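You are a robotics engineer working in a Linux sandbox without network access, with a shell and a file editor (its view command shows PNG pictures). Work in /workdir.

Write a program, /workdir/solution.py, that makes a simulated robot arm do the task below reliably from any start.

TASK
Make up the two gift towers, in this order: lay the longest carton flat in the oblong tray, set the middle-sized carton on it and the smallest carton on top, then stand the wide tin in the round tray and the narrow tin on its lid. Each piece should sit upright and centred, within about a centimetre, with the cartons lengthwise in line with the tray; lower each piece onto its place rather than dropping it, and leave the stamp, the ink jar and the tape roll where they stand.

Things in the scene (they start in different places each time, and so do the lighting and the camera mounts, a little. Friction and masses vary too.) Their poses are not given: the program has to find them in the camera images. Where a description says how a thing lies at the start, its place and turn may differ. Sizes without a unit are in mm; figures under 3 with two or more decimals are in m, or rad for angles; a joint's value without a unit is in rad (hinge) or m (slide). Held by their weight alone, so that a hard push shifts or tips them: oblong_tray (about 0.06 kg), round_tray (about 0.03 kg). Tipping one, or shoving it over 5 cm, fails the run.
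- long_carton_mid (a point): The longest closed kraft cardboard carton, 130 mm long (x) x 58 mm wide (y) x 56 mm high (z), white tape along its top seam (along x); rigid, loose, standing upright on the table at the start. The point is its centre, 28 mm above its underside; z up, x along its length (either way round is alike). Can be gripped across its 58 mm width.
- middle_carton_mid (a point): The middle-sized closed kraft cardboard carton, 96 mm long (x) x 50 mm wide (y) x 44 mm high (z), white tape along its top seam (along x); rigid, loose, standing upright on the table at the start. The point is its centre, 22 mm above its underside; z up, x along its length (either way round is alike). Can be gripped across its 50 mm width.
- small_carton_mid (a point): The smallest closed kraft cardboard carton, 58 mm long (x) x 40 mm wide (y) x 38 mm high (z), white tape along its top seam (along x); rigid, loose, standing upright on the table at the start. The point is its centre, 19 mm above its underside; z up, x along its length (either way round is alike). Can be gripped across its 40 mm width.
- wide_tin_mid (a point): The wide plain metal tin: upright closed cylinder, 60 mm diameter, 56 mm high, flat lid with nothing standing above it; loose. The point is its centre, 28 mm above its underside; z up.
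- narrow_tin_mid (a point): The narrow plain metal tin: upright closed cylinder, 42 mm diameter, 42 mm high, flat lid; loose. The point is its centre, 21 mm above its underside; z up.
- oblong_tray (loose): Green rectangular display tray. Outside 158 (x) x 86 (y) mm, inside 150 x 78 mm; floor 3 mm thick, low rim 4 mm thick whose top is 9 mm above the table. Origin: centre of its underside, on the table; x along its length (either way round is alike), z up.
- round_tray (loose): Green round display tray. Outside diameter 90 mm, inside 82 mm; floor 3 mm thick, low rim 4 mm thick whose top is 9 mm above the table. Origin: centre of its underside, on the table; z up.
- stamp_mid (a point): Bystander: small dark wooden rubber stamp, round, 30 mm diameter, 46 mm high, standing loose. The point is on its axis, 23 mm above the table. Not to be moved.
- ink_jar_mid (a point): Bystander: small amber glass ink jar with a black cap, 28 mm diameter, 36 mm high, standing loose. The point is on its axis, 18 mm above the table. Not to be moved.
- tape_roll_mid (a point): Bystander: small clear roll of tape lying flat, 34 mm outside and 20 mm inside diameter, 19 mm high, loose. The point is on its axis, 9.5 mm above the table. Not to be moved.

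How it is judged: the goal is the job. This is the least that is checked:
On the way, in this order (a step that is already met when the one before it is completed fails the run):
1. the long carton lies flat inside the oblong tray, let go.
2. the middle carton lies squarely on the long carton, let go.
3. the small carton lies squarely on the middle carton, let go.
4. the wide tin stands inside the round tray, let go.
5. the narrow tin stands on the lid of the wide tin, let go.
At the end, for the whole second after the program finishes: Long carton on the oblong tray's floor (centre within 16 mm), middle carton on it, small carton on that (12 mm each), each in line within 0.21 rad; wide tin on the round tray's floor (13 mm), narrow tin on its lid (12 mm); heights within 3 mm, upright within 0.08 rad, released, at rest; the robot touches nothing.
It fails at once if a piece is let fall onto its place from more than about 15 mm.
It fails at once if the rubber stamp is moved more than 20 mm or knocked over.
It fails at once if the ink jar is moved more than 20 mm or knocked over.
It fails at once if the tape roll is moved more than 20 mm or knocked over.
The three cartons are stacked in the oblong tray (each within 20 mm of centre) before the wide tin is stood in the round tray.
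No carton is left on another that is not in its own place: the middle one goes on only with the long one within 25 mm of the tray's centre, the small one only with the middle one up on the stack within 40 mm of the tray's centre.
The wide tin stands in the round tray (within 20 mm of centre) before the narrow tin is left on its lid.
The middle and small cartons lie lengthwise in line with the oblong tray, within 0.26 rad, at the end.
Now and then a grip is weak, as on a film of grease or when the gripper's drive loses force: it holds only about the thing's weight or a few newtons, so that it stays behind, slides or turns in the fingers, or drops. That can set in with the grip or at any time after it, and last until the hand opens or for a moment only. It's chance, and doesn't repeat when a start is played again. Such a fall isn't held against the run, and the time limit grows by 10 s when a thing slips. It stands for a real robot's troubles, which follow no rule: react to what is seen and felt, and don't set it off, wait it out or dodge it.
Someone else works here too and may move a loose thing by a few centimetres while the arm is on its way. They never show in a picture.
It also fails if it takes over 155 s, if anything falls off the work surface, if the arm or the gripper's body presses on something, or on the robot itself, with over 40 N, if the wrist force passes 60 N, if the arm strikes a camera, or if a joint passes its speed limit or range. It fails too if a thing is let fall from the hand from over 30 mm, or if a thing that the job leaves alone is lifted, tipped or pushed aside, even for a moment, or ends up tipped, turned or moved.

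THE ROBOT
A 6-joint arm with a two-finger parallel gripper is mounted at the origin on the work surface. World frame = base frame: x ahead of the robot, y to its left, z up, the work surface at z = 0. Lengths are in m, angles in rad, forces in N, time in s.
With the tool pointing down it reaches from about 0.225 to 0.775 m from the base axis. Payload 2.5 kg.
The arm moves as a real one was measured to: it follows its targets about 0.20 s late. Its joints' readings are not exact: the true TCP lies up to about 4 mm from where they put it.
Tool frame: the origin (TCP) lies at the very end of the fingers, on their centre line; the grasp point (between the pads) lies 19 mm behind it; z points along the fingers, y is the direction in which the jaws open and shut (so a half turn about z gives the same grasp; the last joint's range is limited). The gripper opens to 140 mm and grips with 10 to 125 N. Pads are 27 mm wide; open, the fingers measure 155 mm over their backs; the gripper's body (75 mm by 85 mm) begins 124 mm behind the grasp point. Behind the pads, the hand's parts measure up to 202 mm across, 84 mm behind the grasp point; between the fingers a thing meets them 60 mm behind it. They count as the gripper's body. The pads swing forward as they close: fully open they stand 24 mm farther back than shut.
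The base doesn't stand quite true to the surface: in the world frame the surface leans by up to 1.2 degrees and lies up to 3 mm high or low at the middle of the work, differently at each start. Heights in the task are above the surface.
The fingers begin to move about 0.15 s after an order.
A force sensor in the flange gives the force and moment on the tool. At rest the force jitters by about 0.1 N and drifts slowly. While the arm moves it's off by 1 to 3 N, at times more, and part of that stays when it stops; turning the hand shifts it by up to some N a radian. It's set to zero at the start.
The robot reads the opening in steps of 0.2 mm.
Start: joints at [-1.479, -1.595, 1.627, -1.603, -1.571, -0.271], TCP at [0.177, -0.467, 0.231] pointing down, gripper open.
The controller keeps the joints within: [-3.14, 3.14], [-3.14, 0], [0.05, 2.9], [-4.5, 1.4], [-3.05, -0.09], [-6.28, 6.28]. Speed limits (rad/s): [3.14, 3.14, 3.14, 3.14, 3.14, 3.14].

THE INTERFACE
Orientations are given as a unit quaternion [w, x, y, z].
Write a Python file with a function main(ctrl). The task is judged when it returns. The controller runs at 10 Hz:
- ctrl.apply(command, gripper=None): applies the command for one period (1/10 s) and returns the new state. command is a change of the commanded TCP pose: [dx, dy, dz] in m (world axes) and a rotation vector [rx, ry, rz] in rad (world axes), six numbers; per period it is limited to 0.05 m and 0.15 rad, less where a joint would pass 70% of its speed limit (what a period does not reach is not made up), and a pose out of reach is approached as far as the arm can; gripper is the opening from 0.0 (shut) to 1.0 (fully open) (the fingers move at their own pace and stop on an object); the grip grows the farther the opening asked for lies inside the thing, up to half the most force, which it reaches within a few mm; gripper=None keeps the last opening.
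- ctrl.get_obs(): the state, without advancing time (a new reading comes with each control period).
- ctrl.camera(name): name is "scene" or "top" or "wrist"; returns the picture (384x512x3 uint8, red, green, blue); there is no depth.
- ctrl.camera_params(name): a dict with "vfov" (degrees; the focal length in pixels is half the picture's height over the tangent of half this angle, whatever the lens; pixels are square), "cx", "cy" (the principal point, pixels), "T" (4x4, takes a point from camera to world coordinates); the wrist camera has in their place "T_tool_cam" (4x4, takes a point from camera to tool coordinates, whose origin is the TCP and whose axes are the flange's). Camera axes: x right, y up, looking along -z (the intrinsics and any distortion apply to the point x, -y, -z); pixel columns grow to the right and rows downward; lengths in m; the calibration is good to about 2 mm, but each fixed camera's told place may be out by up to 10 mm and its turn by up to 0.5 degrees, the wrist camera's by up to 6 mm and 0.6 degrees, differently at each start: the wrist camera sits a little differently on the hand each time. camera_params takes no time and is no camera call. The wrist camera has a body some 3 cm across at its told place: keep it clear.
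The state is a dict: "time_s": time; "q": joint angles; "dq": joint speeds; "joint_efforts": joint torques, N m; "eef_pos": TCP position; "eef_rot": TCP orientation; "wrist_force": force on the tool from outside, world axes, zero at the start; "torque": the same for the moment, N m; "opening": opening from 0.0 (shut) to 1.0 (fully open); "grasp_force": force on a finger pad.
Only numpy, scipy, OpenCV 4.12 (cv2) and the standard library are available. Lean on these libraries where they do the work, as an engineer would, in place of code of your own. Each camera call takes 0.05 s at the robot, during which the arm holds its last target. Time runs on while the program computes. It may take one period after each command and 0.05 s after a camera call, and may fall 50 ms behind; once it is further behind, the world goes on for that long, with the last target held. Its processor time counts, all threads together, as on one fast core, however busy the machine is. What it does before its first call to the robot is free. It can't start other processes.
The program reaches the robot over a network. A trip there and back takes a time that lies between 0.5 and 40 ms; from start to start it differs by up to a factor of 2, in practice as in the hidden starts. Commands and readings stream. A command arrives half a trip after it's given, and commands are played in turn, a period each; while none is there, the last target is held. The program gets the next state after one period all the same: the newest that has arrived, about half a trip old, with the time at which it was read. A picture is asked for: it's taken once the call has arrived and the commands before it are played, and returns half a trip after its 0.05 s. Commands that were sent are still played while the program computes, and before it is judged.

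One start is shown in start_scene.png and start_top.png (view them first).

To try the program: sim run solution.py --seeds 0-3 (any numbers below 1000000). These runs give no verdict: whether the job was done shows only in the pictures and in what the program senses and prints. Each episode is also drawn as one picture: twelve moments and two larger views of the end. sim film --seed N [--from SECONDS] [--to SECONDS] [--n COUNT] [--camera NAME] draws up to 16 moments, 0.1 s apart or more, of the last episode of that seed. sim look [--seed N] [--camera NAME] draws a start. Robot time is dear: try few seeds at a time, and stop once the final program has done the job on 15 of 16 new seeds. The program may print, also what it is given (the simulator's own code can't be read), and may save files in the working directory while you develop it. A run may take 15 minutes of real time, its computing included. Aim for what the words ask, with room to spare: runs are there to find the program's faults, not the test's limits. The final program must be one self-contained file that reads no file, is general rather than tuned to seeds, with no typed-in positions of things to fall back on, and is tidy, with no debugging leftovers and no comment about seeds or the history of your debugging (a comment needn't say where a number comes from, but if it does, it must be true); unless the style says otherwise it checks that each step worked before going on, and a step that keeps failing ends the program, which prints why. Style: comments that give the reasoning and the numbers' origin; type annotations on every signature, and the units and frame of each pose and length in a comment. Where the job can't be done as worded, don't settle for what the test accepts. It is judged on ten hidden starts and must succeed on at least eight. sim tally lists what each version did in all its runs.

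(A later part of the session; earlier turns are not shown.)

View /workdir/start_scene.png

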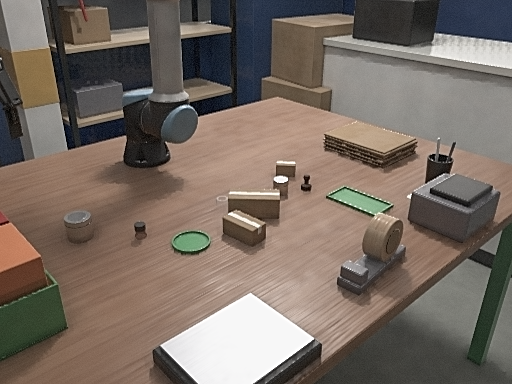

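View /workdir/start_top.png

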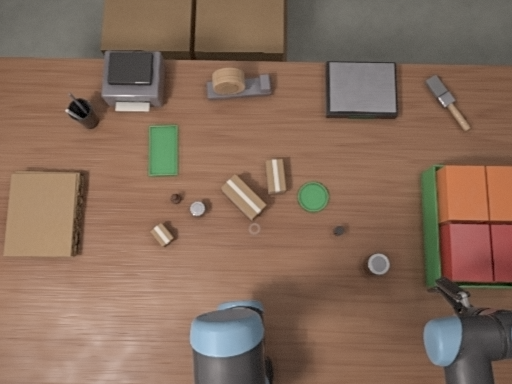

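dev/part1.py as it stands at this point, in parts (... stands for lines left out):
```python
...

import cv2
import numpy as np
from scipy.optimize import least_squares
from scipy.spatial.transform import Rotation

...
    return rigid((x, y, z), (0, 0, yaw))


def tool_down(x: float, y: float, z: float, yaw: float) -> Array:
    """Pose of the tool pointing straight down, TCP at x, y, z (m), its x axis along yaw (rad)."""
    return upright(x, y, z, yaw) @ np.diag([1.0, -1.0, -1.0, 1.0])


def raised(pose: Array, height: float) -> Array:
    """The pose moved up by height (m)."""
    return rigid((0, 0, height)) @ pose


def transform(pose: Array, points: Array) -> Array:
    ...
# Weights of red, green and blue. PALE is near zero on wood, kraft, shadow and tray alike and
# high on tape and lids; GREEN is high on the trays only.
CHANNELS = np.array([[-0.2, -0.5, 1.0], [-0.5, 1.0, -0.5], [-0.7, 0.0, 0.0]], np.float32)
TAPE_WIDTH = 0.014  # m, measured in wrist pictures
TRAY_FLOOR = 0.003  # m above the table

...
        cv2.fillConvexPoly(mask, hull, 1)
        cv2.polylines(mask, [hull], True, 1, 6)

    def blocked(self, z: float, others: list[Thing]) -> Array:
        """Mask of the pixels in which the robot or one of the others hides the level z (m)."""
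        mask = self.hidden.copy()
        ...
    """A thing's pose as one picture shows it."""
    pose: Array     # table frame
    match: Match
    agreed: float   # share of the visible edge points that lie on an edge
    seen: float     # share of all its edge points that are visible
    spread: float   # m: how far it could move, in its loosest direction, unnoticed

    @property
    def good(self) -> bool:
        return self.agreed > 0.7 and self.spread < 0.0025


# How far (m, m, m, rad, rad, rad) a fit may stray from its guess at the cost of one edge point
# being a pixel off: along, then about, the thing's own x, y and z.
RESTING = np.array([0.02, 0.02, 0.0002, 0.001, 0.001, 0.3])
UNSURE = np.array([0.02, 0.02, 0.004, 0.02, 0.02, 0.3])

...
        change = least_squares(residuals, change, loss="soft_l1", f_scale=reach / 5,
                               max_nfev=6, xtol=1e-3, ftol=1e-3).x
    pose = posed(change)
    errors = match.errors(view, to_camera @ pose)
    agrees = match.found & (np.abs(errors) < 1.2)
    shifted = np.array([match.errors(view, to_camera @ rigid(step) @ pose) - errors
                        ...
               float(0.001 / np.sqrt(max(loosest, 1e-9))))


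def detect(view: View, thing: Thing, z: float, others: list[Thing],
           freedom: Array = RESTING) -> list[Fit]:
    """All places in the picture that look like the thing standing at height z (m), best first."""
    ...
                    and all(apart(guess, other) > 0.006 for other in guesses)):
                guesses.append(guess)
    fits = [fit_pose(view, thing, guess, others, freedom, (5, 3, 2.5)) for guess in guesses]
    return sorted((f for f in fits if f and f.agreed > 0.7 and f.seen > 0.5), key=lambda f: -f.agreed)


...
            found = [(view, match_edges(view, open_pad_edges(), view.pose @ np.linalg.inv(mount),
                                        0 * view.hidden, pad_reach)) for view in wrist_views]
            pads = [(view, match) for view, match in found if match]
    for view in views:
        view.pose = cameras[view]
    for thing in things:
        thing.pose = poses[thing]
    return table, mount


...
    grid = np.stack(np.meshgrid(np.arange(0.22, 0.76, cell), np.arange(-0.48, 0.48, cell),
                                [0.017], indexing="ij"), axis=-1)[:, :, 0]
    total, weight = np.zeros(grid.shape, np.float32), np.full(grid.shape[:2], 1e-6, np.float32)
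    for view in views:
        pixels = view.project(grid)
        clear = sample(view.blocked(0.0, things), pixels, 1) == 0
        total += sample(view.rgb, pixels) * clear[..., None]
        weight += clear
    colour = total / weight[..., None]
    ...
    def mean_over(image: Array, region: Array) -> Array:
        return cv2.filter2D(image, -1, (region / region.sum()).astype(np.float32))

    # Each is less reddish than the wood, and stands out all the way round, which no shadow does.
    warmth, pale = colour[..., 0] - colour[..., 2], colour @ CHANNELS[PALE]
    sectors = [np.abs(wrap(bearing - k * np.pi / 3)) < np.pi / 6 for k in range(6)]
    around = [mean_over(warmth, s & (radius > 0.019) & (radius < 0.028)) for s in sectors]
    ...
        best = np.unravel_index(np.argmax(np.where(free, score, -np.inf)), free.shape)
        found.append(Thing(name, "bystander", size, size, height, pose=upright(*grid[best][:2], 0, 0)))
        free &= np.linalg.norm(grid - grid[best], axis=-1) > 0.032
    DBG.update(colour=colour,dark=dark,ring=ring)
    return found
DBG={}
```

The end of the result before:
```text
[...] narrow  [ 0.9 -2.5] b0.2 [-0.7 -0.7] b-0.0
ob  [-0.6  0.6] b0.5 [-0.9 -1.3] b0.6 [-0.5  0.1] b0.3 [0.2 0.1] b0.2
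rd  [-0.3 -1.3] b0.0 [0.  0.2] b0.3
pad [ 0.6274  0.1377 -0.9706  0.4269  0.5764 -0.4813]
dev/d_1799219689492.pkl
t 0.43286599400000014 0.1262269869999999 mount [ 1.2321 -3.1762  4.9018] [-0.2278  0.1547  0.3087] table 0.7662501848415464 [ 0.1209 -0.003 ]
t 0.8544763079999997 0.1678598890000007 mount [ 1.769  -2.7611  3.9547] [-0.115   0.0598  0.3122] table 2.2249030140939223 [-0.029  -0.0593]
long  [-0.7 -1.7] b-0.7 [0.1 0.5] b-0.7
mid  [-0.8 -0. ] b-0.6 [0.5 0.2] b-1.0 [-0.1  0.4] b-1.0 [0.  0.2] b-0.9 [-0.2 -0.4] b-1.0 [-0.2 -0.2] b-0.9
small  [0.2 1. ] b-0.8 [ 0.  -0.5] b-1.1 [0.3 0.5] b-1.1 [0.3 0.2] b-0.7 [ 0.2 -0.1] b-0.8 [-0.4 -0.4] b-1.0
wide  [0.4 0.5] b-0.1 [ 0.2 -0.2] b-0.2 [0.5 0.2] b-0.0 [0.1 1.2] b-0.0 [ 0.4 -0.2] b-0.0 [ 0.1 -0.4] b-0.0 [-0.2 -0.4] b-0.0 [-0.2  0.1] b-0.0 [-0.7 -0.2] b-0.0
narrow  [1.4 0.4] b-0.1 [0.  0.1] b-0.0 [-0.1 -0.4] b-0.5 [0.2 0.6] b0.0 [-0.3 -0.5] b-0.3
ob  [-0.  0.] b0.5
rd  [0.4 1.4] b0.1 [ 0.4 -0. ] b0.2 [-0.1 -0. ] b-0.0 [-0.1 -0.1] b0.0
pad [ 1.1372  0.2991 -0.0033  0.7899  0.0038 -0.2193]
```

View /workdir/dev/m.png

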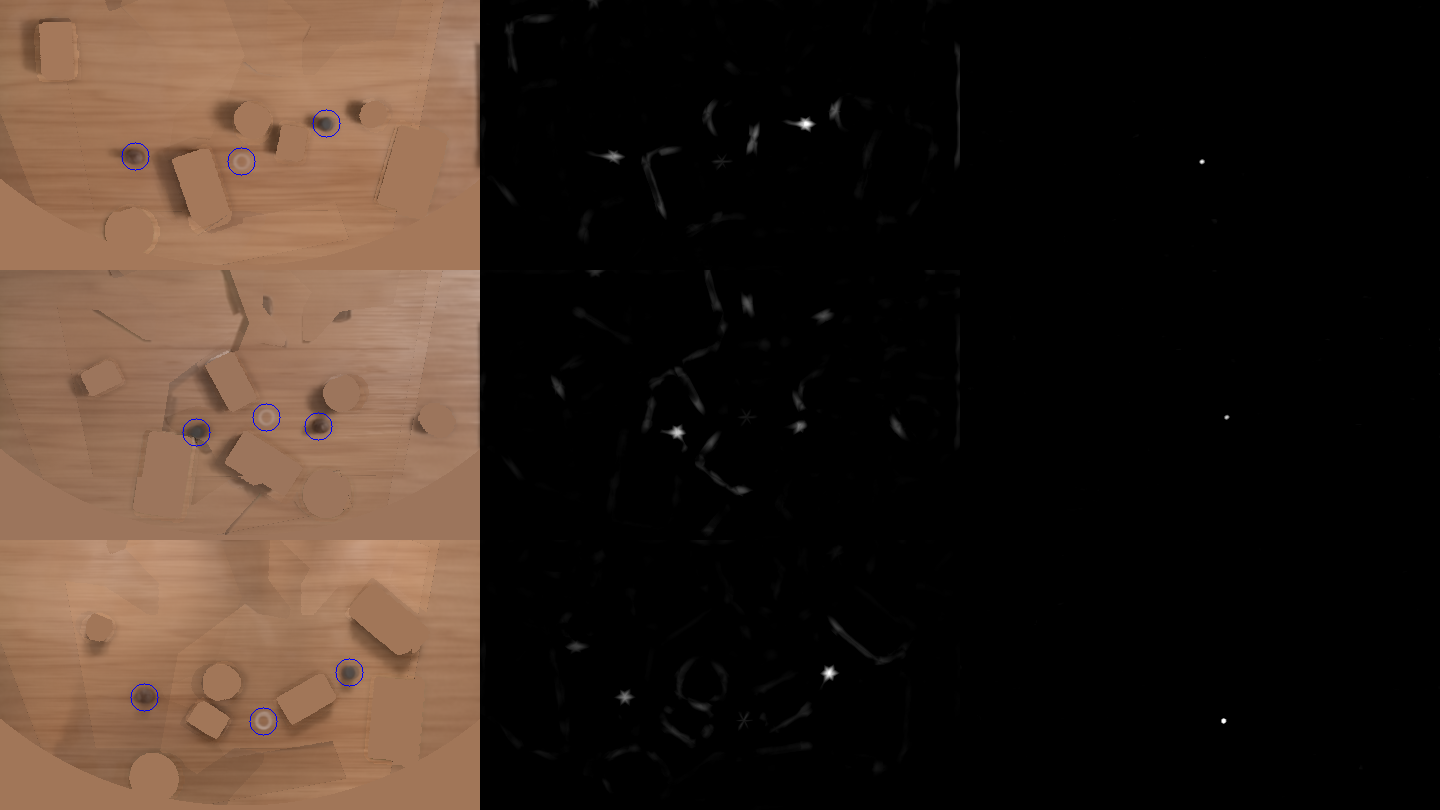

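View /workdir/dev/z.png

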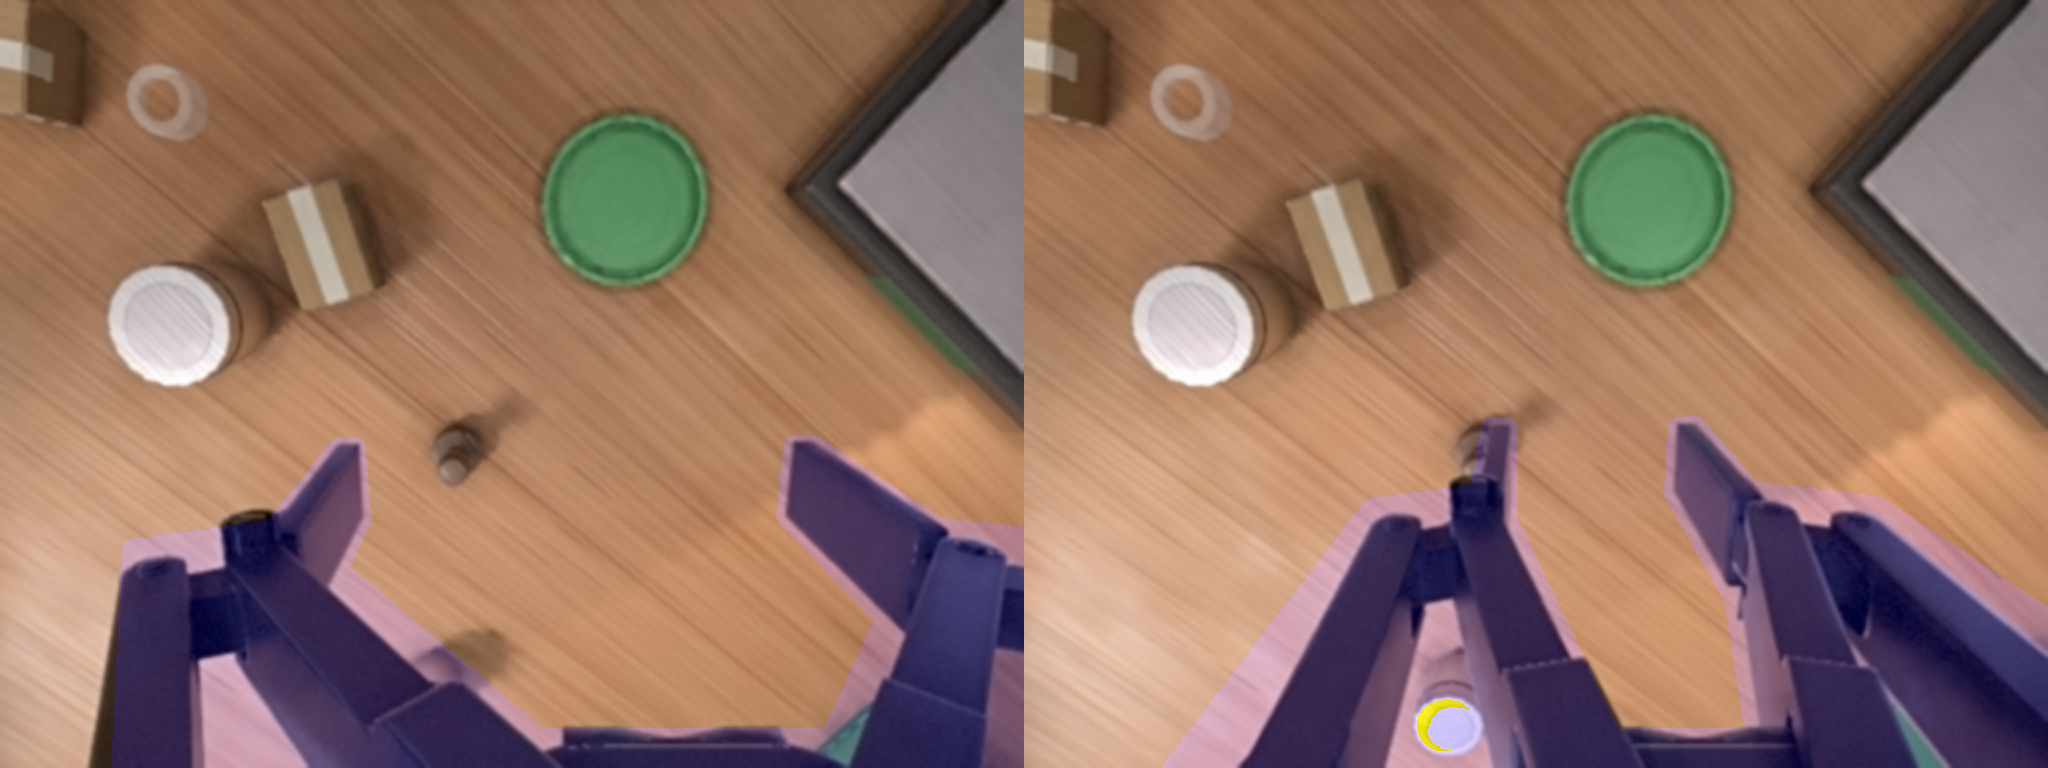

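```bash
cd /workdir; python3 - <<'E'
s=open('/workdir/dev/part1.py').read()
def rep(a,b):
    global s
    assert a in s,a
    s=s.replace(a,b)
rep("TAPE_WIDTH = 0.014","TAPE_WIDTH = 0.012")
rep("from scipy.optimize","from scipy.linalg import eigh\nfrom scipy.optimize")
rep('''    agreed: float   # share of the visible edge points that lie on an edge
    seen: float     # share of all its edge points that are visible
    spread: float   # m: how far it could move, in its loosest direction, unnoticed

    @property
    def good(self) -> bool:
        return self.agreed > 0.7 and self.spread < 0.0025
''','''    agreed: float   # share of the visible edge points that lie on an edge
    weakest: float  # that share in the worst direction: low if only a carton's sides fit
    seen: float     # share of all its edge points that are visible

    @property
    def good(self) -> bool:
        return self.agreed > 0.7 and self.weakest > 0.4

    @property
    def merit(self) -> float:
        return self.agreed * self.weakest * np.sqrt(self.seen)
''')
a=s.index("    errors = match.errors(view, to_camera @ pose)"); b=s.index("def detect(")
s=s[:a]+'''    agrees = match.found & (np.abs(match.errors(view, to_camera @ pose)) < 1.3)
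    trust = np.where(match.kinds == PLAIN, 0.3, 1.0)
    possible = (match.normals.T * trust) @ match.normals + np.eye(2)  # a point or two isn't enough
    confirmed = (match.normals.T * trust * agrees) @ match.normals
    return Fit(pose, match, float(np.average(agrees, weights=trust)),
               float(eigh(confirmed, possible, eigvals_only=True)[0]), len(agrees) / len(edges.points))


'''+s[b:]
rep("sorted((f for f in fits if f and f.agreed > 0.7 and f.seen > 0.5), key=lambda f: -f.agreed)","sorted((f for f in fits if f and f.good and f.seen > 0.5), key=lambda f: -f.merit)")
rep('''def tool_down(x: float, y: float, z: float, yaw: float) -> Array:
    """Pose of the tool pointing straight down, TCP at x, y, z (m), its x axis along yaw (rad)."""
    return upright(x, y, z, yaw) @ np.diag([1.0, -1.0, -1.0, 1.0])


def raised(pose: Array, height: float) -> Array:
    """The pose moved up by height (m)."""
    return rigid((0, 0, height)) @ pose
''','''def tool_pose(station: Array) -> Array:
    """Pose of the tool at a station.

    A station is (x, y, z, yaw, pitch): the TCP (m, table frame), the heading of the tool's x axis
    and the tool's turn about its jaw axis away from pointing straight down (rad).
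    """
    down = upright(*station[:4]) @ np.diag([1.0, -1.0, -1.0, 1.0])
    return down @ rigid(turn=(0, station[4], 0))


def station_of(tool: Array, near_yaw: float) -> Array:
    """Station of a tool pose whose jaw axis is level, with its yaw (rad) close to near_yaw."""
    yaw = np.arctan2(tool[0, 1], -tool[1, 1])
    return np.r_[tool[:3, 3], near_yaw + wrap(yaw - near_yaw), np.arctan2(tool[2, 0], -tool[2, 2])]


def at_height(station: Array, z: float) -> Array:
    """The station with its TCP at height z (m)."""
    return np.r_[station[:2], z, station[3:]]
''')
rep('''    warmth, pale = colour[..., 0] - colour[..., 2], colour @ CHANNELS[PALE]''','''    warmth = np.log(colour[..., 0] + 10) - 1.5 * colour[..., 2] / (colour[..., 0] + 10)
    pale = colour @ CHANNELS[PALE]''')
rep("# Each is less reddish than the wood, and stands out all the way round, which no shadow does.","# Stamp and jar are darker and greyer than the wood, and the roll is a pale ring. Each stands\n    # out nearly all the way round, which a shadow or a streak of glare does not.")
rep('''    DBG.update(colour=colour,dark=dark,ring=ring)
    return found
DBG={}
''','''    return found
''')
rep('''    def blocked(self''','''    def hide_hand(self, tool: Array, gap: float) -> None:
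        """Notes the tool's pose (table frame) and masks the hand, its pads gap (m) apart."""
        self.tool = tool
        self.hidden[:] = 0
        for part in hand_parts(gap):
            self.cover(self.hidden, transform(tool, part))

    def blocked(self''')
rep('''    for view in views:
        view.pose = cameras[view]
''','''    for view in views:
        view.pose = cameras[view]
    for view in wrist_views:
        view.hide_hand(np.linalg.inv(table) @ view.tool, FULL_OPENING)
''')
open('/workdir/dev/part1.py','w').write(s)
E
cat > dev/part2.py <<'E'


# ---------------------------------------------------------------------------- clearance and routes

def hand_boxes(gap: float) -> list[tuple[float, float, float]]:
    """The hand pointing down, pads gap (m) apart, as boxes open at the top.

    Each is (half size along tool x, half size along tool y, height above the TCP), in m: the
    pads, the finger links, the knuckles, and the body with the camera.
    """
    back = tip_setback(gap)
    return [(PAD_HALF_WIDTH, gap / 2 + PAD_THICKNESS, back), (0.020, gap / 2 + 0.032, back + 0.058),
            (0.020, max(0.070, gap / 2 + 0.032), 0.095), (0.095, 0.075, 0.143)]


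def seen_from(stations: Array, thing: Thing) -> Array:
    """The thing's rim (m) as (..., point, 2) in level frames at the stations' places and yaws."""
    offset = transform(thing.pose, thing.rim(0.012))[:, :2] - stations[..., None, :2]
    cos, sin = np.cos(stations[..., 3:4]), np.sin(stations[..., 3:4])
    return np.stack([cos * offset[..., 0] + sin * offset[..., 1],
                     cos * offset[..., 1] - sin * offset[..., 0]], axis=-1)


def hand_clearance(station: Array, gap: float, others: list[Thing]) -> float:
    """Least sideways distance (m) from the hand to any part of the others that is as high."""
    return min([1.0] + [float(box_distance(seen_from(station, other), half_x, half_y).min())
                        for other in others for half_x, half_y, above in hand_boxes(gap)
                        if other.top > station[2] + above - 0.005])


def hand_floor(stations: Array, gap: float, others: list[Thing]) -> Array:
    """Lowest TCP height (m) at each station that keeps the hand well over the others."""
    floor = np.zeros(len(stations))
    for other in others:
        rim = seen_from(stations, other)
        for half_x, half_y, above in hand_boxes(gap):
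            near = box_distance(rim, half_x, half_y).min(axis=-1) < 0.035
            floor = np.maximum(floor, near * (other.top + 0.020 - above))
    return floor


def plan_carry(start: Array, end: Array, piece: Thing, grip: Array, gap: float,
               others: list[Thing]) -> tuple[Array, Array]:
    """Stations along which to carry the piece, and its sideways room (m) at each.

    grip is the piece's pose in the tool frame. A piece may drop at any time, so the route goes
    round what a fall would upset, where it can, and is no higher than it has to be.
    """
    t = np.linspace(0, 1, 25)[:, None]
    chord = end[:2] - start[:2]
    aside = np.r_[-chord[1], chord[0], 0, 0, 0] * min(1.0, 0.3 / (np.linalg.norm(chord) + 1e-9))
    bulges = np.linspace(-0.9, 0.9, 7)
    routes = np.array([start + t * (end - start) + 3 * t * (1 - t) * (a * (1 - t) + b * t) * aside
                       for a in bulges for b in bulges])  # cubic curves, bent at either end
    carried = tool_pose(end) @ grip
    piece_routes = routes + (0, 0, 0, yaw_of(carried) - end[3], 0)
    room = np.array([piece.distance(seen_from(piece_routes, o)).min(axis=-1) for o in others])
    harm = np.array([15 if o.kind == "bystander" or o.placed else 3 if o.kind == "tray" else 6
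                     for o in others])
    cost = 1 + np.tensordot(harm, np.clip(1 - room / 0.035, 0, 1), 1)
    # Beyond the area that the things span lie the bench's fixtures, and the ends of the reach.
    spots = np.array([start[:2], end[:2]] + [o.pose[:2, 3] for o in others])
    radius = np.hypot(routes[..., 0], routes[..., 1])
    cost += 50 * ((radius < 0.28) | (radius > 0.74) | (routes[..., 0] > spots[:, 0].max() + 0.01)
                  | (routes[..., 1] < spots[:, 1].min() - 0.03)
                  | (routes[..., 1] > spots[:, 1].max() + 0.03))
    strides = np.linalg.norm(np.diff(routes[..., :2], axis=1), axis=2)
    best = np.argmin(np.sum(cost[:, 1:] * strides, axis=1))
    route, room = routes[best], room[:, best]
    # Heights allow for a neighbour that has been shifted a few cm since it was last seen.
    tops = np.array([o.top for o in others])[:, None]
    underside = np.maximum(0.030, np.max((room < 0.035) * (tops + 0.020), axis=0))
    needed = np.maximum(underside + end[2] - carried[2, 3], hand_floor(route, gap, others))
    needed[-1] = max(needed[-1], end[2])
    run = np.r_[0, np.cumsum(strides[best])]
    climb = np.max(needed - np.abs(run[:, None] - run), axis=1)  # climbs at 45 degrees at most
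    route[:, 2] = np.maximum.accumulate(np.maximum(climb, start[2]))
    return route, room.min(axis=0)


# ---------------------------------------------------------------------------- the arm

PERIOD = 0.1  # s


class Retry(Exception):
    """A step did not work out, and the piece has to be tried afresh."""


class Dropped(Retry):
    """The piece has left the fingers."""


class Failure(Exception):
    """The job cannot go on."""


class Arm:
    """Motion, grip and wrist pictures, all in the table frame."""

    def __init__(self, ctrl: Any) -> None:
        self.ctrl = ctrl
        self.wrist = ctrl.camera_params("wrist")
        self.mount = np.array(self.wrist["T_tool_cam"])  # camera, tool frame
        self.table = np.eye(4)                           # table frame, in the world frame
        self.state = ctrl.get_obs()
        self.target = self.world_pose()                  # commanded tool pose, world frame
        self.station = station_of(self.target, 0.0)      # the same, as a station
        self.gap = FULL_OPENING                          # commanded opening, m
        self.held_gap: Optional[float] = None            # opening (m) on the piece in hand

    def world_pose(self) -> Array:
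        """The tool's pose as read, world frame."""
        turn = Rotation.from_quat(np.roll(self.state["eef_rot"], -1)).as_rotvec()
        return rigid(self.state["eef_pos"], turn)

    @property
    def pose(self) -> Array:
        """The tool's pose as read, table frame."""
        return np.linalg.inv(self.table) @ self.world_pose()

    @property
    def opening(self) -> float:
        """The distance (m) between the pads, as read."""
        return float(self.state["opening"]) * FULL_OPENING

    @property
    def lift_force(self) -> float:
        """Upward force (N) on the tool."""
        return float(self.state["wrist_force"][2])

    def step(self, station: Array) -> None:
        """Commands the station for one period. Raises Dropped if the pads close on nothing."""
        target = self.table @ tool_pose(station)
        turn = Rotation.from_matrix(target[:3, :3] @ self.target[:3, :3].T).as_rotvec()
        self.state = self.ctrl.apply(np.r_[target[:3, 3] - self.target[:3, 3], turn],
                                     self.gap / FULL_OPENING)
        self.target, self.station = target, np.array(station, float)
        if self.held_gap and self.opening < self.held_gap - 0.004 and self.state["grasp_force"] < 1:
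            self.held_gap = None
            raise Dropped("it fell from the fingers")

    def follow(self, stations: Any, speed: float = 0.3,
               until: Optional[Callable[[], bool]] = None) -> bool:
        """Moves through the stations at speed (m/s). Returns whether until() stopped it."""
        path = np.vstack([self.station, stations])
        legs = np.diff(path, axis=0)
        # 1.1 rad/s of turn leaves the last joint room to make up for the base's swing as well.
        durations = np.maximum(np.linalg.norm(legs[:, :3], axis=1) / speed,
                               np.linalg.norm(legs[:, 3:], axis=1) / 1.1) + 1e-6
        times = np.r_[0, np.cumsum(durations)]
        ramp = np.ones(3 if speed > 0.1 else 1)  # fast moves start and stop over three periods
        progress = np.cumsum(np.convolve(np.ones(int(np.ceil(times[-1] / PERIOD))), ramp))
        for t in progress / progress[-1] * times[-1]:
            self.step(np.array([np.interp(t, times, column) for column in path.T]))
            if until and until():
                return True
        return False

    def settle(self) -> None:
        """Waits for the lagging arm to stop, and makes up any motion the controller cut short."""
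        for _ in range(2):
            for count in range(12):
                self.step(self.station)
                if count >= 2 and np.abs(self.state["dq"]).max() < 0.015:
                    break
            reached = station_of(self.pose, self.station[3])
            if np.all(np.abs(reached - self.station) < (0.003, 0.003, 0.003, 0.02, 0.02)):
                return
            wanted, self.station, self.target = self.station, reached, self.world_pose()
            self.follow([wanted], 0.15)

    def lower(self, z: float, speed: float, threshold: float) -> bool:
        """Descends to TCP height z (m) at speed (m/s) unless threshold (N) is felt first.

        Returns whether it was. The sensor's offset shifts with every move, so the force is
        compared with its value a few periods earlier.
        """
        forces = [self.lift_force]

        def touched() -> bool:
            forces.append(self.lift_force)
            return forces[-1] - min(forces[-6:]) > threshold

        goal = at_height(self.station, z)
        if self.follow([goal], speed, touched) or self.follow([goal], speed, touched):
            # The target runs ahead of the arm: take that lead back rather than press on.
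            self.step(at_height(self.station, max(self.pose[2, 3], self.station[2]) + 0.0005))
            return True
        return False

    def set_gap(self, gap: float) -> None:
        """Moves the pads to gap (m) apart, or until they stop on something."""
        self.gap, self.held_gap = float(np.clip(gap, 0, FULL_OPENING)), None
        for count in range(12):
            before = self.opening
            self.step(self.station)
            if count >= 3 and abs(self.opening - before) < 0.0005:
                return

    def look(self) -> View:
        """Takes a wrist picture."""
        picture = self.ctrl.camera("wrist")
        self.state = self.ctrl.get_obs()
        view = View(picture, self.wrist, self.pose @ self.mount)
        view.hide_hand(self.pose, self.opening)
        return view


# ---------------------------------------------------------------------------- the job

# Viewpoints (stations) that between them cover the arm's reach ahead, at three different yaws.
SURVEY = np.array([(0.46, -0.17, 0.27, -1.1, 0), (0.46, 0.0, 0.27, 0.0, 0), (0.46, 0.17, 0.27, 1.1, 0)])
ATTEMPTS = 5        # for each piece
SQUEEZE = 0.008     # m by which the pads are told to close past the piece; gives the full grip
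HOVER = 0.022       # m between a carried piece and its seat while the aim is checked
SLIP_PIXELS = 2.5   # shift of a piece in the wrist picture that counts as a slip; about 1.5 mm
CENTRED = 0.007     # m: a piece farther off its support's centre is set again
IN_LINE = 0.09      # rad: likewise for a carton's turn


@dataclass
class Grasp:
    """A way to take a piece."""
    station: Array  # the tool, when the pads close
    width: float    # m of the piece between the pads
    gap: float      # m of opening with which the fingers come down and leave


class Job:
    """What is known of the scene, and the steps that build the towers."""

    def __init__(self, ctrl: Any) -> None:
        self.ctrl = ctrl
        self.arm = Arm(ctrl)
        oblong = Thing("oblong tray", "tray", 0.158, 0.086, 0.009)
        dish = Thing("round tray", "tray", 0.090, 0.090, 0.009)
        long = Thing("long carton", "carton", 0.130, 0.058, 0.056, oblong)
        middle = Thing("middle carton", "carton", 0.096, 0.050, 0.044, long)
        small = Thing("small carton", "carton", 0.058, 0.040, 0.038, middle)
        wide = Thing("wide tin", "tin", 0.060, 0.060, 0.056, dish)
        narrow = Thing("narrow tin", "tin", 0.042, 0.042, 0.042, wide)
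        self.pieces = [long, middle, small, wide, narrow]
        self.things = self.pieces + [oblong, dish]
        self.grip = np.eye(4)  # the piece in hand, tool frame

    def report(self, text: str) -> None:
        print(f"{self.arm.state['time_s']:5.1f} s  {text}")

    def others(self, thing: Thing) -> list[Thing]:
        return [other for other in self.things if other is not thing]

    # ---- finding things

    def survey(self) -> None:
        """Finds everything and calibrates the wrist camera and the table frame."""
        top = self.ctrl.camera_params("top")
        views = [View(self.ctrl.camera("top"), top, np.array(top["T"]))]
        for station in SURVEY:
            self.arm.follow([station], 0.4)
            self.arm.settle()
            views.append(self.arm.look())
        sightings = []
        for thing in self.things:
            found = [(view, thing, fit) for view in views for fit in detect(view, thing, 0, [], UNSURE)]
            if not found:
                raise Failure(f"the {thing.name} is in none of the pictures")
            # Uncalibrated, the cameras disagree by 2 to 3 cm at the most.
            groups = [[s for s in found if apart(s[2].pose, fit.pose) < 0.03] for _, _, fit in found]
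            group = max(groups, key=lambda g: sum(fit.merit for _, _, fit in g))
            latest = group[-1][2].pose
            thing.pose = upright(*latest[:2, 3], 0, yaw_of(latest))
            sightings += group
        self.arm.table, self.arm.mount = calibrate(views, sightings, self.arm.mount)
        self.things += find_bystanders(views, self.things)

    def track(self, view: View, thing: Thing) -> bool:
        """Updates the thing's pose if the picture shows it about where it was."""
        for freedom in (RESTING, UNSURE):
            fit = fit_pose(view, thing, thing.pose, self.things, freedom)
            if fit and fit.good and fit.pose[2, 3] > -0.008:
                thing.pose = fit.pose
                return True
        return False

    def spot(self, view: View, thing: Thing) -> bool:
        """Updates the thing's pose if the picture shows it anywhere, on the table or its support."""
        if self.track(view, thing):
            return True
        levels = [0.0] + ([thing.support.seat] if thing.support and thing.support.placed else [])
        fits = [fit for z in levels for fit in detect(view, thing, z, [], UNSURE)]
        if not fits:  # partly hidden: try the outline at places up to 6 cm from where it was
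            shifts = [(x, y, 0) for x in np.linspace(-0.06, 0.06, 7) for y in np.linspace(-0.06, 0.06, 7)
                      if np.hypot(x, y) < 0.065]
            tried = [fit_pose(view, thing, rigid(shift) @ thing.pose, self.things, RESTING, (14, 7, 4, 2.5))
                     for shift in shifts]
            fits = [fit for fit in tried if fit and fit.agreed > 0.8 and fit.weakest > 0.55]
        # Seen at the wrong height, another piece of its kind can look the same.
        fits = [fit for fit in fits if -0.012 < fit.pose[2, 3] and not any(
            o.kind == thing.kind and apart(o.pose, fit.pose) < 0.03
            and abs(o.pose[2, 3] - fit.pose[2, 3]) < 0.025 for o in self.others(thing))]
        if not fits:
            return False
        best = max(fits, key=lambda fit: fit.merit).pose
        self.report(f"the {thing.name} is {1000 * apart(best, thing.pose):.0f} mm from where it was")
        thing.pose = best
        return True

    def travel(self, goal: Array) -> None:
        """Takes the empty hand, opening it, over everything on the way and to rest at the goal."""
        arm = self.arm
        line = np.linspace(arm.station, goal, 20)
        z = max(hand_floor(line, FULL_OPENING, self.things).max() + 0.01, 0.10)
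        if arm.station[2] < z:
            arm.follow([at_height(arm.station, z)], 0.25)
        arm.gap = FULL_OPENING
        arm.follow([at_height(goal, max(z, goal[2])), goal], 0.35)
        arm.settle()

    def find(self, thing: Thing, first: Array) -> View:
        """Looks for the thing from the first station, then from higher up, then all over."""
        high = np.r_[first[:2] * np.clip(np.hypot(*first[:2]), 0.3, 0.66) / np.hypot(*first[:2]),
                     max(0.25, thing.top + 0.12), first[3], 0]
        for station in [first, high, *SURVEY]:
            self.travel(station)
            view = self.arm.look()
            if self.spot(view, thing):
                return view
        raise Failure(f"the {thing.name} is not to be seen upright anywhere")

    # ---- choosing how to hold the tool

    def best_grasp(self, options: list[Grasp], piece: Thing, costs: list[float]) -> tuple[Grasp, float]:
        """The roomiest of the options, less its cost (m), and the hand's clearance (m) in it."""
        others = self.others(piece)
        room = [hand_clearance(option.station, option.gap, others) for option in options]

        def worth(i: int) -> float:
            x, y, _, yaw, _ = options[i].station
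            # Facing outward keeps the last joint mid-range and the wide side of the hand
            # away from the fixtures round the bench's edge.
            awkward = 0.0012 * (yaw - np.arctan2(y, x)) ** 2 + 0.001 * abs(yaw - self.arm.station[3])
            return min(room[i], 0.004) * 4 + min(room[i], 0.018) - costs[i] - awkward

        best = max(range(len(options)), key=worth)
        return options[best], room[best]

    def plan_grasp(self, piece: Thing) -> Grasp:
        """Chooses how to take the piece where it stands."""
        # Deep on the pads, yet with the tips well above the table and a tray's rim.
        tips = piece.pose[2, 3] + max(0.012, piece.height - 0.036)
        options, costs = [], []
        turn = np.pi / 12 if piece.is_round else np.pi / 2
        along = 0.0 if piece.is_round else wrap(yaw_of(piece.pose), np.pi)
        for k in range(-12, 13) if piece.is_round else range(-2, 3):
            endwise = not piece.is_round and k % 2 == 1
            width = piece.length if endwise else piece.width
            station = np.r_[piece.pose[:2, 3], tips - tip_setback(width), along + k * turn, 0]
            for margin, cost in ((0.011, 0.0), (0.006, 0.012)):
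                if width + 2 * margin < FULL_OPENING:
                    options.append(Grasp(station, width, width + 2 * margin))
                    costs.append(cost + 0.025 * endwise)
        grasp, room = self.best_grasp(options, piece, costs)
        if room < 0:
            raise Failure(f"there is no room for the fingers round the {piece.name}")
        return grasp

    def seat_station(self, piece: Thing, near_yaw: float) -> Array:
        """The station, near that yaw (rad), at which the piece in hand sits on its support."""
        support = piece.support
        held = tool_pose(np.r_[0, 0, 0, near_yaw, 0]) @ self.grip
        yaw = yaw_of(held)
        if not piece.is_round:
            yaw += wrap(yaw_of(support.pose) - yaw, np.pi)
        seated = upright(*support.pose[:2, 3], support.seat, yaw)
        return station_of(seated @ np.linalg.inv(self.grip), near_yaw)

    def plan_release(self, piece: Thing, grasp: Grasp) -> Grasp:
        """Chooses how to hold the tool when the piece is set on its support."""
        yaws = np.linspace(-np.pi, np.pi, 25 if piece.is_round else 5)
        options = [Grasp(self.seat_station(piece, yaw), grasp.width, grasp.width + 0.014) for yaw in yaws]
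        return self.best_grasp(options, piece, [0.0] * len(options))[0]

    # ---- handling a piece

    def pick(self, piece: Thing) -> Grasp:
        """Closes the pads on the piece, having checked from just above that it has not moved."""
        arm = self.arm
        for _ in range(4):
            self.find(piece, at_height(self.plan_viewpoint(piece), piece.top + 0.06))
            grasp = self.plan_grasp(piece)
            if np.linalg.norm((grasp.station - arm.station) * (1, 1, 0, 0.05, 0)) > 0.01:
                self.travel(at_height(grasp.station, piece.top + 0.06))
            arm.gap = grasp.gap
            arm.follow([at_height(grasp.station, piece.top + 0.010)], 0.15)
            arm.settle()
            planned = piece.pose
            if not self.track(arm.look(), piece) or apart(piece.pose, planned) > 0.004:
                continue
            grasp.station[:2] = piece.pose[:2, 3]
            if not piece.is_round:
                grasp.station[3] += wrap(yaw_of(piece.pose) - yaw_of(planned), np.pi)
            arm.follow([at_height(grasp.station, arm.station[2])], 0.05)
            if arm.lower(grasp.station[2], 0.06, 8.0):
                raise Retry("a finger came down on something")
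            arm.set_gap(grasp.width - SQUEEZE)
            if abs(arm.opening - grasp.width) > 0.004:
                self.let_go(grasp)
                raise Retry("the pads did not close on it")
            if piece.is_round:
                piece.pose = upright(*piece.pose[:3, 3], arm.station[3])
            view = arm.look()
            if not self.track(view, piece):
                self.let_go(grasp)
                raise Retry("it is not where it should be between the pads")
            self.grip = np.linalg.inv(view.tool) @ piece.pose
            arm.held_gap = arm.opening
            return grasp
        raise Retry("it would not stay put while the hand came down")

    def plan_viewpoint(self, piece: Thing) -> Array:
        """The station over the piece at which it would be gripped, or failing that any over it."""
        try:
            return self.plan_grasp(piece).station
        except Failure:
            return np.r_[piece.pose[:3, 3], self.arm.station[3], 0]

    def slip(self, view: View, piece: Thing) -> float:
        """How far (pixels) the piece has shifted in the hand; infinite if it is not to be seen.

        After a slip the grip is measured anew. The pads leave it free only to slide along them
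        and to turn about the jaw axis.
        """
        piece.pose = view.tool @ self.grip
        jaw_axis = np.abs(self.grip[1, :3]) > 0.7  # which of the piece's own axes that is
        freedom = np.r_[np.where(jaw_axis, 0.001, 0.01), np.where(jaw_axis, 0.1, 0.003)]
        fits = (fit_pose(view, piece, view.tool @ rigid((0, 0, slide)) @ self.grip, [], freedom, reaches)
                for slide, reaches in ((0, (5, 3, 2.5)), (0.008, (16, 8, 4, 2.5)), (0.02, (16, 8, 4, 2.5))))
        fit = next((f for f in fits if f and f.good), None)
        if fit is None:
            return np.inf
        before, after = (view.project(transform(p, fit.match.points)) for p in (piece.pose, fit.pose))
        shift = float(np.abs(np.sum((after - before) * fit.match.normals, axis=1)).max())
        if shift > SLIP_PIXELS:
            piece.pose, self.grip = fit.pose, np.linalg.inv(view.tool) @ fit.pose
        return shift

    def let_go(self, grasp: Grasp) -> None:
        """Opens the fingers just enough and draws them straight up past the piece's top."""
        self.arm.set_gap(grasp.gap)
        self.arm.follow([at_height(self.arm.station, self.arm.station[2] + 0.055)], 0.15)

    def put_back(self, piece: Thing, grasp: Grasp, z: float) -> None:
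        """Sets the piece down where the hand is; z (m) is the TCP height had it not slipped."""
        arm = self.arm
        arm.settle()
        if not arm.lower(min(z + 0.035, arm.station[2]), 0.05, 5.0):
            arm.lower(z - 0.002, 0.018, 3.0)
        piece.pose = self.below_hand(piece)
        self.let_go(grasp)

    def below_hand(self, piece: Thing) -> Array:
        """Where to look first for a piece that has left the hand: on the table right below it."""
        held = self.arm.pose @ self.grip
        return upright(*held[:2, 3], 0, yaw_of(held))

    def carry(self, piece: Thing, goal: Array) -> tuple[Array, Array]:
        """Carries the piece to rest at the goal. Returns the route and the room (m) along it."""
        route, room = plan_carry(self.arm.station, goal, piece, self.grip, self.arm.opening,
                                 self.others(piece))
        self.arm.follow([*route, goal], 0.22)
        self.arm.settle()
        return route, room

    def aim(self, piece: Thing, grasp: Grasp, release: Grasp, route: Array, room: Array) -> bool:
        """Brings the piece over the centre of its support, seen past it in the wrist picture."""
        arm, support = self.arm, piece.support
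        for _ in range(5):
            view = arm.look()
            slip = self.slip(view, piece)
            if slip > SLIP_PIXELS:
                self.report(f"the {piece.name} has slipped in the fingers")
                if slip == np.inf or tilt_of(self.grip) > 0.5:
                    return False
            expected = support.pose
            if self.spot(view, support):
                if apart(support.pose, expected) > 0.006:
                    self.recheck_tower(view, support, expected)
                    if support.kind != "tray" and not support.placed:
                        return False
                    release.station = self.plan_release(piece, grasp).station
                release.station = self.seat_station(piece, release.station[3])
                goal = at_height(release.station, release.station[2] + HOVER)
                miss = np.linalg.norm((goal - arm.station) * (1, 1, 0.5, 0.06, 0.06))
                if miss < 0.007:
                    arm.follow([goal], 0.06)
                    return True
            else:  # the camera looks down ahead of the hand, so draw back for a fuller view
                back = 0.05 * np.array([np.cos(release.station[3]), np.sin(release.station[3])])
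                goal = release.station + np.r_[-back, 0.06, 0, 0]
            self.carry(piece, goal)
        return False

    def recheck_tower(self, view: View, moved: Thing, was: Array) -> None:
        """After a thing was found away from its pose was: did those under it go along or stay?"""
        below = moved.support
        if below is None:
            return
        stayed = below.pose
        went = rigid(np.r_[(moved.pose - was)[:2, 3], 0]) @ stayed
        fits = [fit_pose(view, below, guess, self.things) for guess in (stayed, went)]
        good = [fit for fit in fits if fit and fit.good]
        below.pose = max(good, key=lambda fit: fit.merit).pose if good else went
        moved.placed = self.sits_well(moved)
        self.recheck_tower(view, below, stayed)

    def sits_well(self, piece: Thing) -> bool:
        """Whether the piece, as last seen, is level, centred and in line on its support."""
        support = piece.support
        askew = 0 if piece.is_round else wrap(yaw_of(piece.pose) - yaw_of(support.pose), np.pi)
        return bool(apart(piece.pose, support.pose) < CENTRED and abs(askew) < IN_LINE
                    and abs(piece.pose[2, 3] - support.seat) < 0.012 and tilt_of(piece.pose) < 0.08)

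    def inspect(self, piece: Thing) -> bool:
        """Looks down on the piece and its support, and notes whether it is in place."""
        yaw = self.arm.station[3]
        view = self.find(piece, np.r_[piece.pose[:2, 3], piece.top + 0.04, yaw, 0])
        fit = fit_pose(view, piece.support, piece.support.pose, self.things)
        if fit and fit.good:
            piece.support.pose = fit.pose
        piece.placed = self.sits_well(piece)
        if piece.placed:
            piece.pose = upright(*piece.pose[:2, 3], piece.support.seat, yaw_of(piece.pose))
        return piece.placed

    def transfer(self, piece: Thing) -> None:
        """One try at taking the piece to its place. Raises Retry if it does not end up there."""
        arm = self.arm
        grasp = self.pick(piece)
        try:
            arm.follow([at_height(arm.station, arm.station[2] + 0.028)], 0.12)
            arm.step(arm.station)
            if self.slip(arm.look(), piece) > SLIP_PIXELS:
                self.put_back(piece, grasp, grasp.station[2])
                raise Retry("it slipped as it was lifted")
            release = self.plan_release(piece, grasp)
            route, room = self.carry(piece, at_height(release.station, release.station[2] + HOVER))
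            if not self.aim(piece, grasp, release, route, room):
                last_free = max([0, *np.flatnonzero(room > 0.03)])
                arm.follow([at_height(s, max(arm.station[2], route[-1, 2]) + 0.015)
                            for s in (arm.station, *route[last_free:][::-1])], 0.15)
                self.put_back(piece, grasp, grasp.station[2] - self.start_level)
                raise Retry("it could not be aimed at its place, and was set aside")
            seat = release.station[2]
            # Heights are good to a few mm, so the last stretch is felt out at a crawl.
            if not (arm.lower(seat + 0.007, 0.04, 6.0) or arm.lower(seat - 0.010, 0.010, 2.5)):
                self.report(f"no touch was felt under the {piece.name}")
        except Dropped:
            piece.pose = self.below_hand(piece)
            raise
        held = arm.pose @ self.grip
        piece.pose = upright(*held[:2, 3], piece.support.seat, yaw_of(held))
        self.let_go(release)
        if not self.inspect(piece):
            raise Retry("it does not sit squarely")

    def run(self) -> None:
        """Builds both towers, always working on the first piece that is not in its place."""
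        self.survey()
        failures = dict.fromkeys(self.pieces, 0)
        while True:
            piece = next((p for p in self.pieces if not p.placed), None)
            if piece is None:
                break
            try:
                self.transfer(piece)
                self.report(f"the {piece.name} is in place, "
                            f"{1000 * apart(piece.pose, piece.support.pose):.1f} mm off centre")
            except Retry as trouble:
                self.report(f"trouble with the {piece.name}: {trouble}")
                failures[piece] += 1
                if failures[piece] == ATTEMPTS:
                    raise Failure(f"the {piece.name} failed {ATTEMPTS} times") from trouble


def main(ctrl: Any) -> None:
    """Does the job, or prints why it could not."""
    job = Job(ctrl)
    try:
        job.run()
        job.report("both towers are built")
    except Failure as failure:
        job.report(f"giving up: {failure}")
E
sed -i 's/grasp.station\[2\] - self.start_level/grasp.station[2] - level/; s/^        grasp = self.pick(piece)$/&\n        level = piece.pose[2, 3]  # m: not zero if it is being taken off its support again/' dev/part2.py
cat dev/part1.py dev/part2.py > solution.py
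cat > dev/hook.py <<'E'

import pickle as _pk, time as _tm
_L=dict(views=[],log=[],fits=[]); _main=main
_look=Arm.look
def _lk(self):
    v=_look(self); v.i=len(_L['views']); _L['views'].append(dict(t=self.state['time_s'],rgb=v.rgb.astype(np.uint8),pose=v.pose,tool=v.tool,gap=self.opening,things=[(t.name,t.pose.copy()) for t in _L['job'].things])); return v
Arm.look=_lk
_step=Arm.step
def _st(self,s):
    try: _step(self,s)
    finally: _L['log'].append(np.r_[self.state['time_s'],self.station,self.pose[:3,3],self.state['wrist_force'],self.opening,self.state['grasp_force']])
Arm.step=_st
_fp=fit_pose
def fit_pose(view,thing,guess,*a,**k):
    f=_fp(view,thing,guess,*a,**k)
    if hasattr(view,'i') and f and view.i>2: _L['fits'].append((view.i,thing.name,guess,f.pose,f.agreed,f.weakest,f.seen,view.project(transform(f.pose,f.match.points)),f.match.found))
    return f
_sl=Job.slip
def _s(self,v,p):
    r=_sl(self,v,p); _L.setdefault('slips',[]).append(round(r,1)); return r
Job.slip=_s
_fb=find_bystanders
def find_bystanders(views,things):
    r=_fb(views,things); v=views[0]; _L['top']=(v.rgb.astype(np.uint8),[v.project(transform(t.pose,t.rim())) for t in r+things]); return r
_ini=Job.__init__
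def _i(self,c): _ini(self,c); _L['job']=self
Job.__init__=_i
def main(ctrl):
    try: _main(ctrl)
    finally:
        j=_L.pop('job'); print('slips',_L.get('slips')); n=f"dev/r_{int(_tm.time()*1000)%10**8}.pkl"; print(n); _pk.dump(_L,open(n,'wb'))
E
cat > dev/go.sh <<'E'
cd /workdir; cat solution.py dev/hook.py > dev/dbg.py; sim run dev/dbg.py --seeds $1
E
time bash dev/go.sh 2
```

```text
seed 2: ran (76.43 s, 1.08 s of it while the program computed)
  peaks (forces smoothed over 0.04 s; joint_speed as a share of its limit): {'wrist_N': 29.33, 'joint_speed': 0.31}; upsets: ['long_carton was moved 19 mm at 7.4 s']
  printed:
      8.2 s  the long carton is 20 mm from where it was
     18.1 s  the long carton is in place, 3.7 mm off centre
     32.5 s  the middle carton is in place, 0.6 mm off centre
     43.0 s  the small carton is in place, 2.5 mm off centre
     54.4 s  the wide tin is in place, 0.7 mm off centre
     63.9 s  trouble with the narrow tin: it slipped as it was lifted
     75.1 s  the narrow tin is in place, 0.5 mm off centre
     75.1 s  both towers are built
    slips [2.1, 1.9, 0.1, 0.3, 0.5, 0.5, 1.6, 1.4, 3.2, 0.3, 2.2]
    dev/r_20294008.pkl
seed 2 drawn, picture: /workdir/pics/film_5_2.png
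1 run

real	0m56.346s
user	0m0.023s
sys	0m0.009s
```

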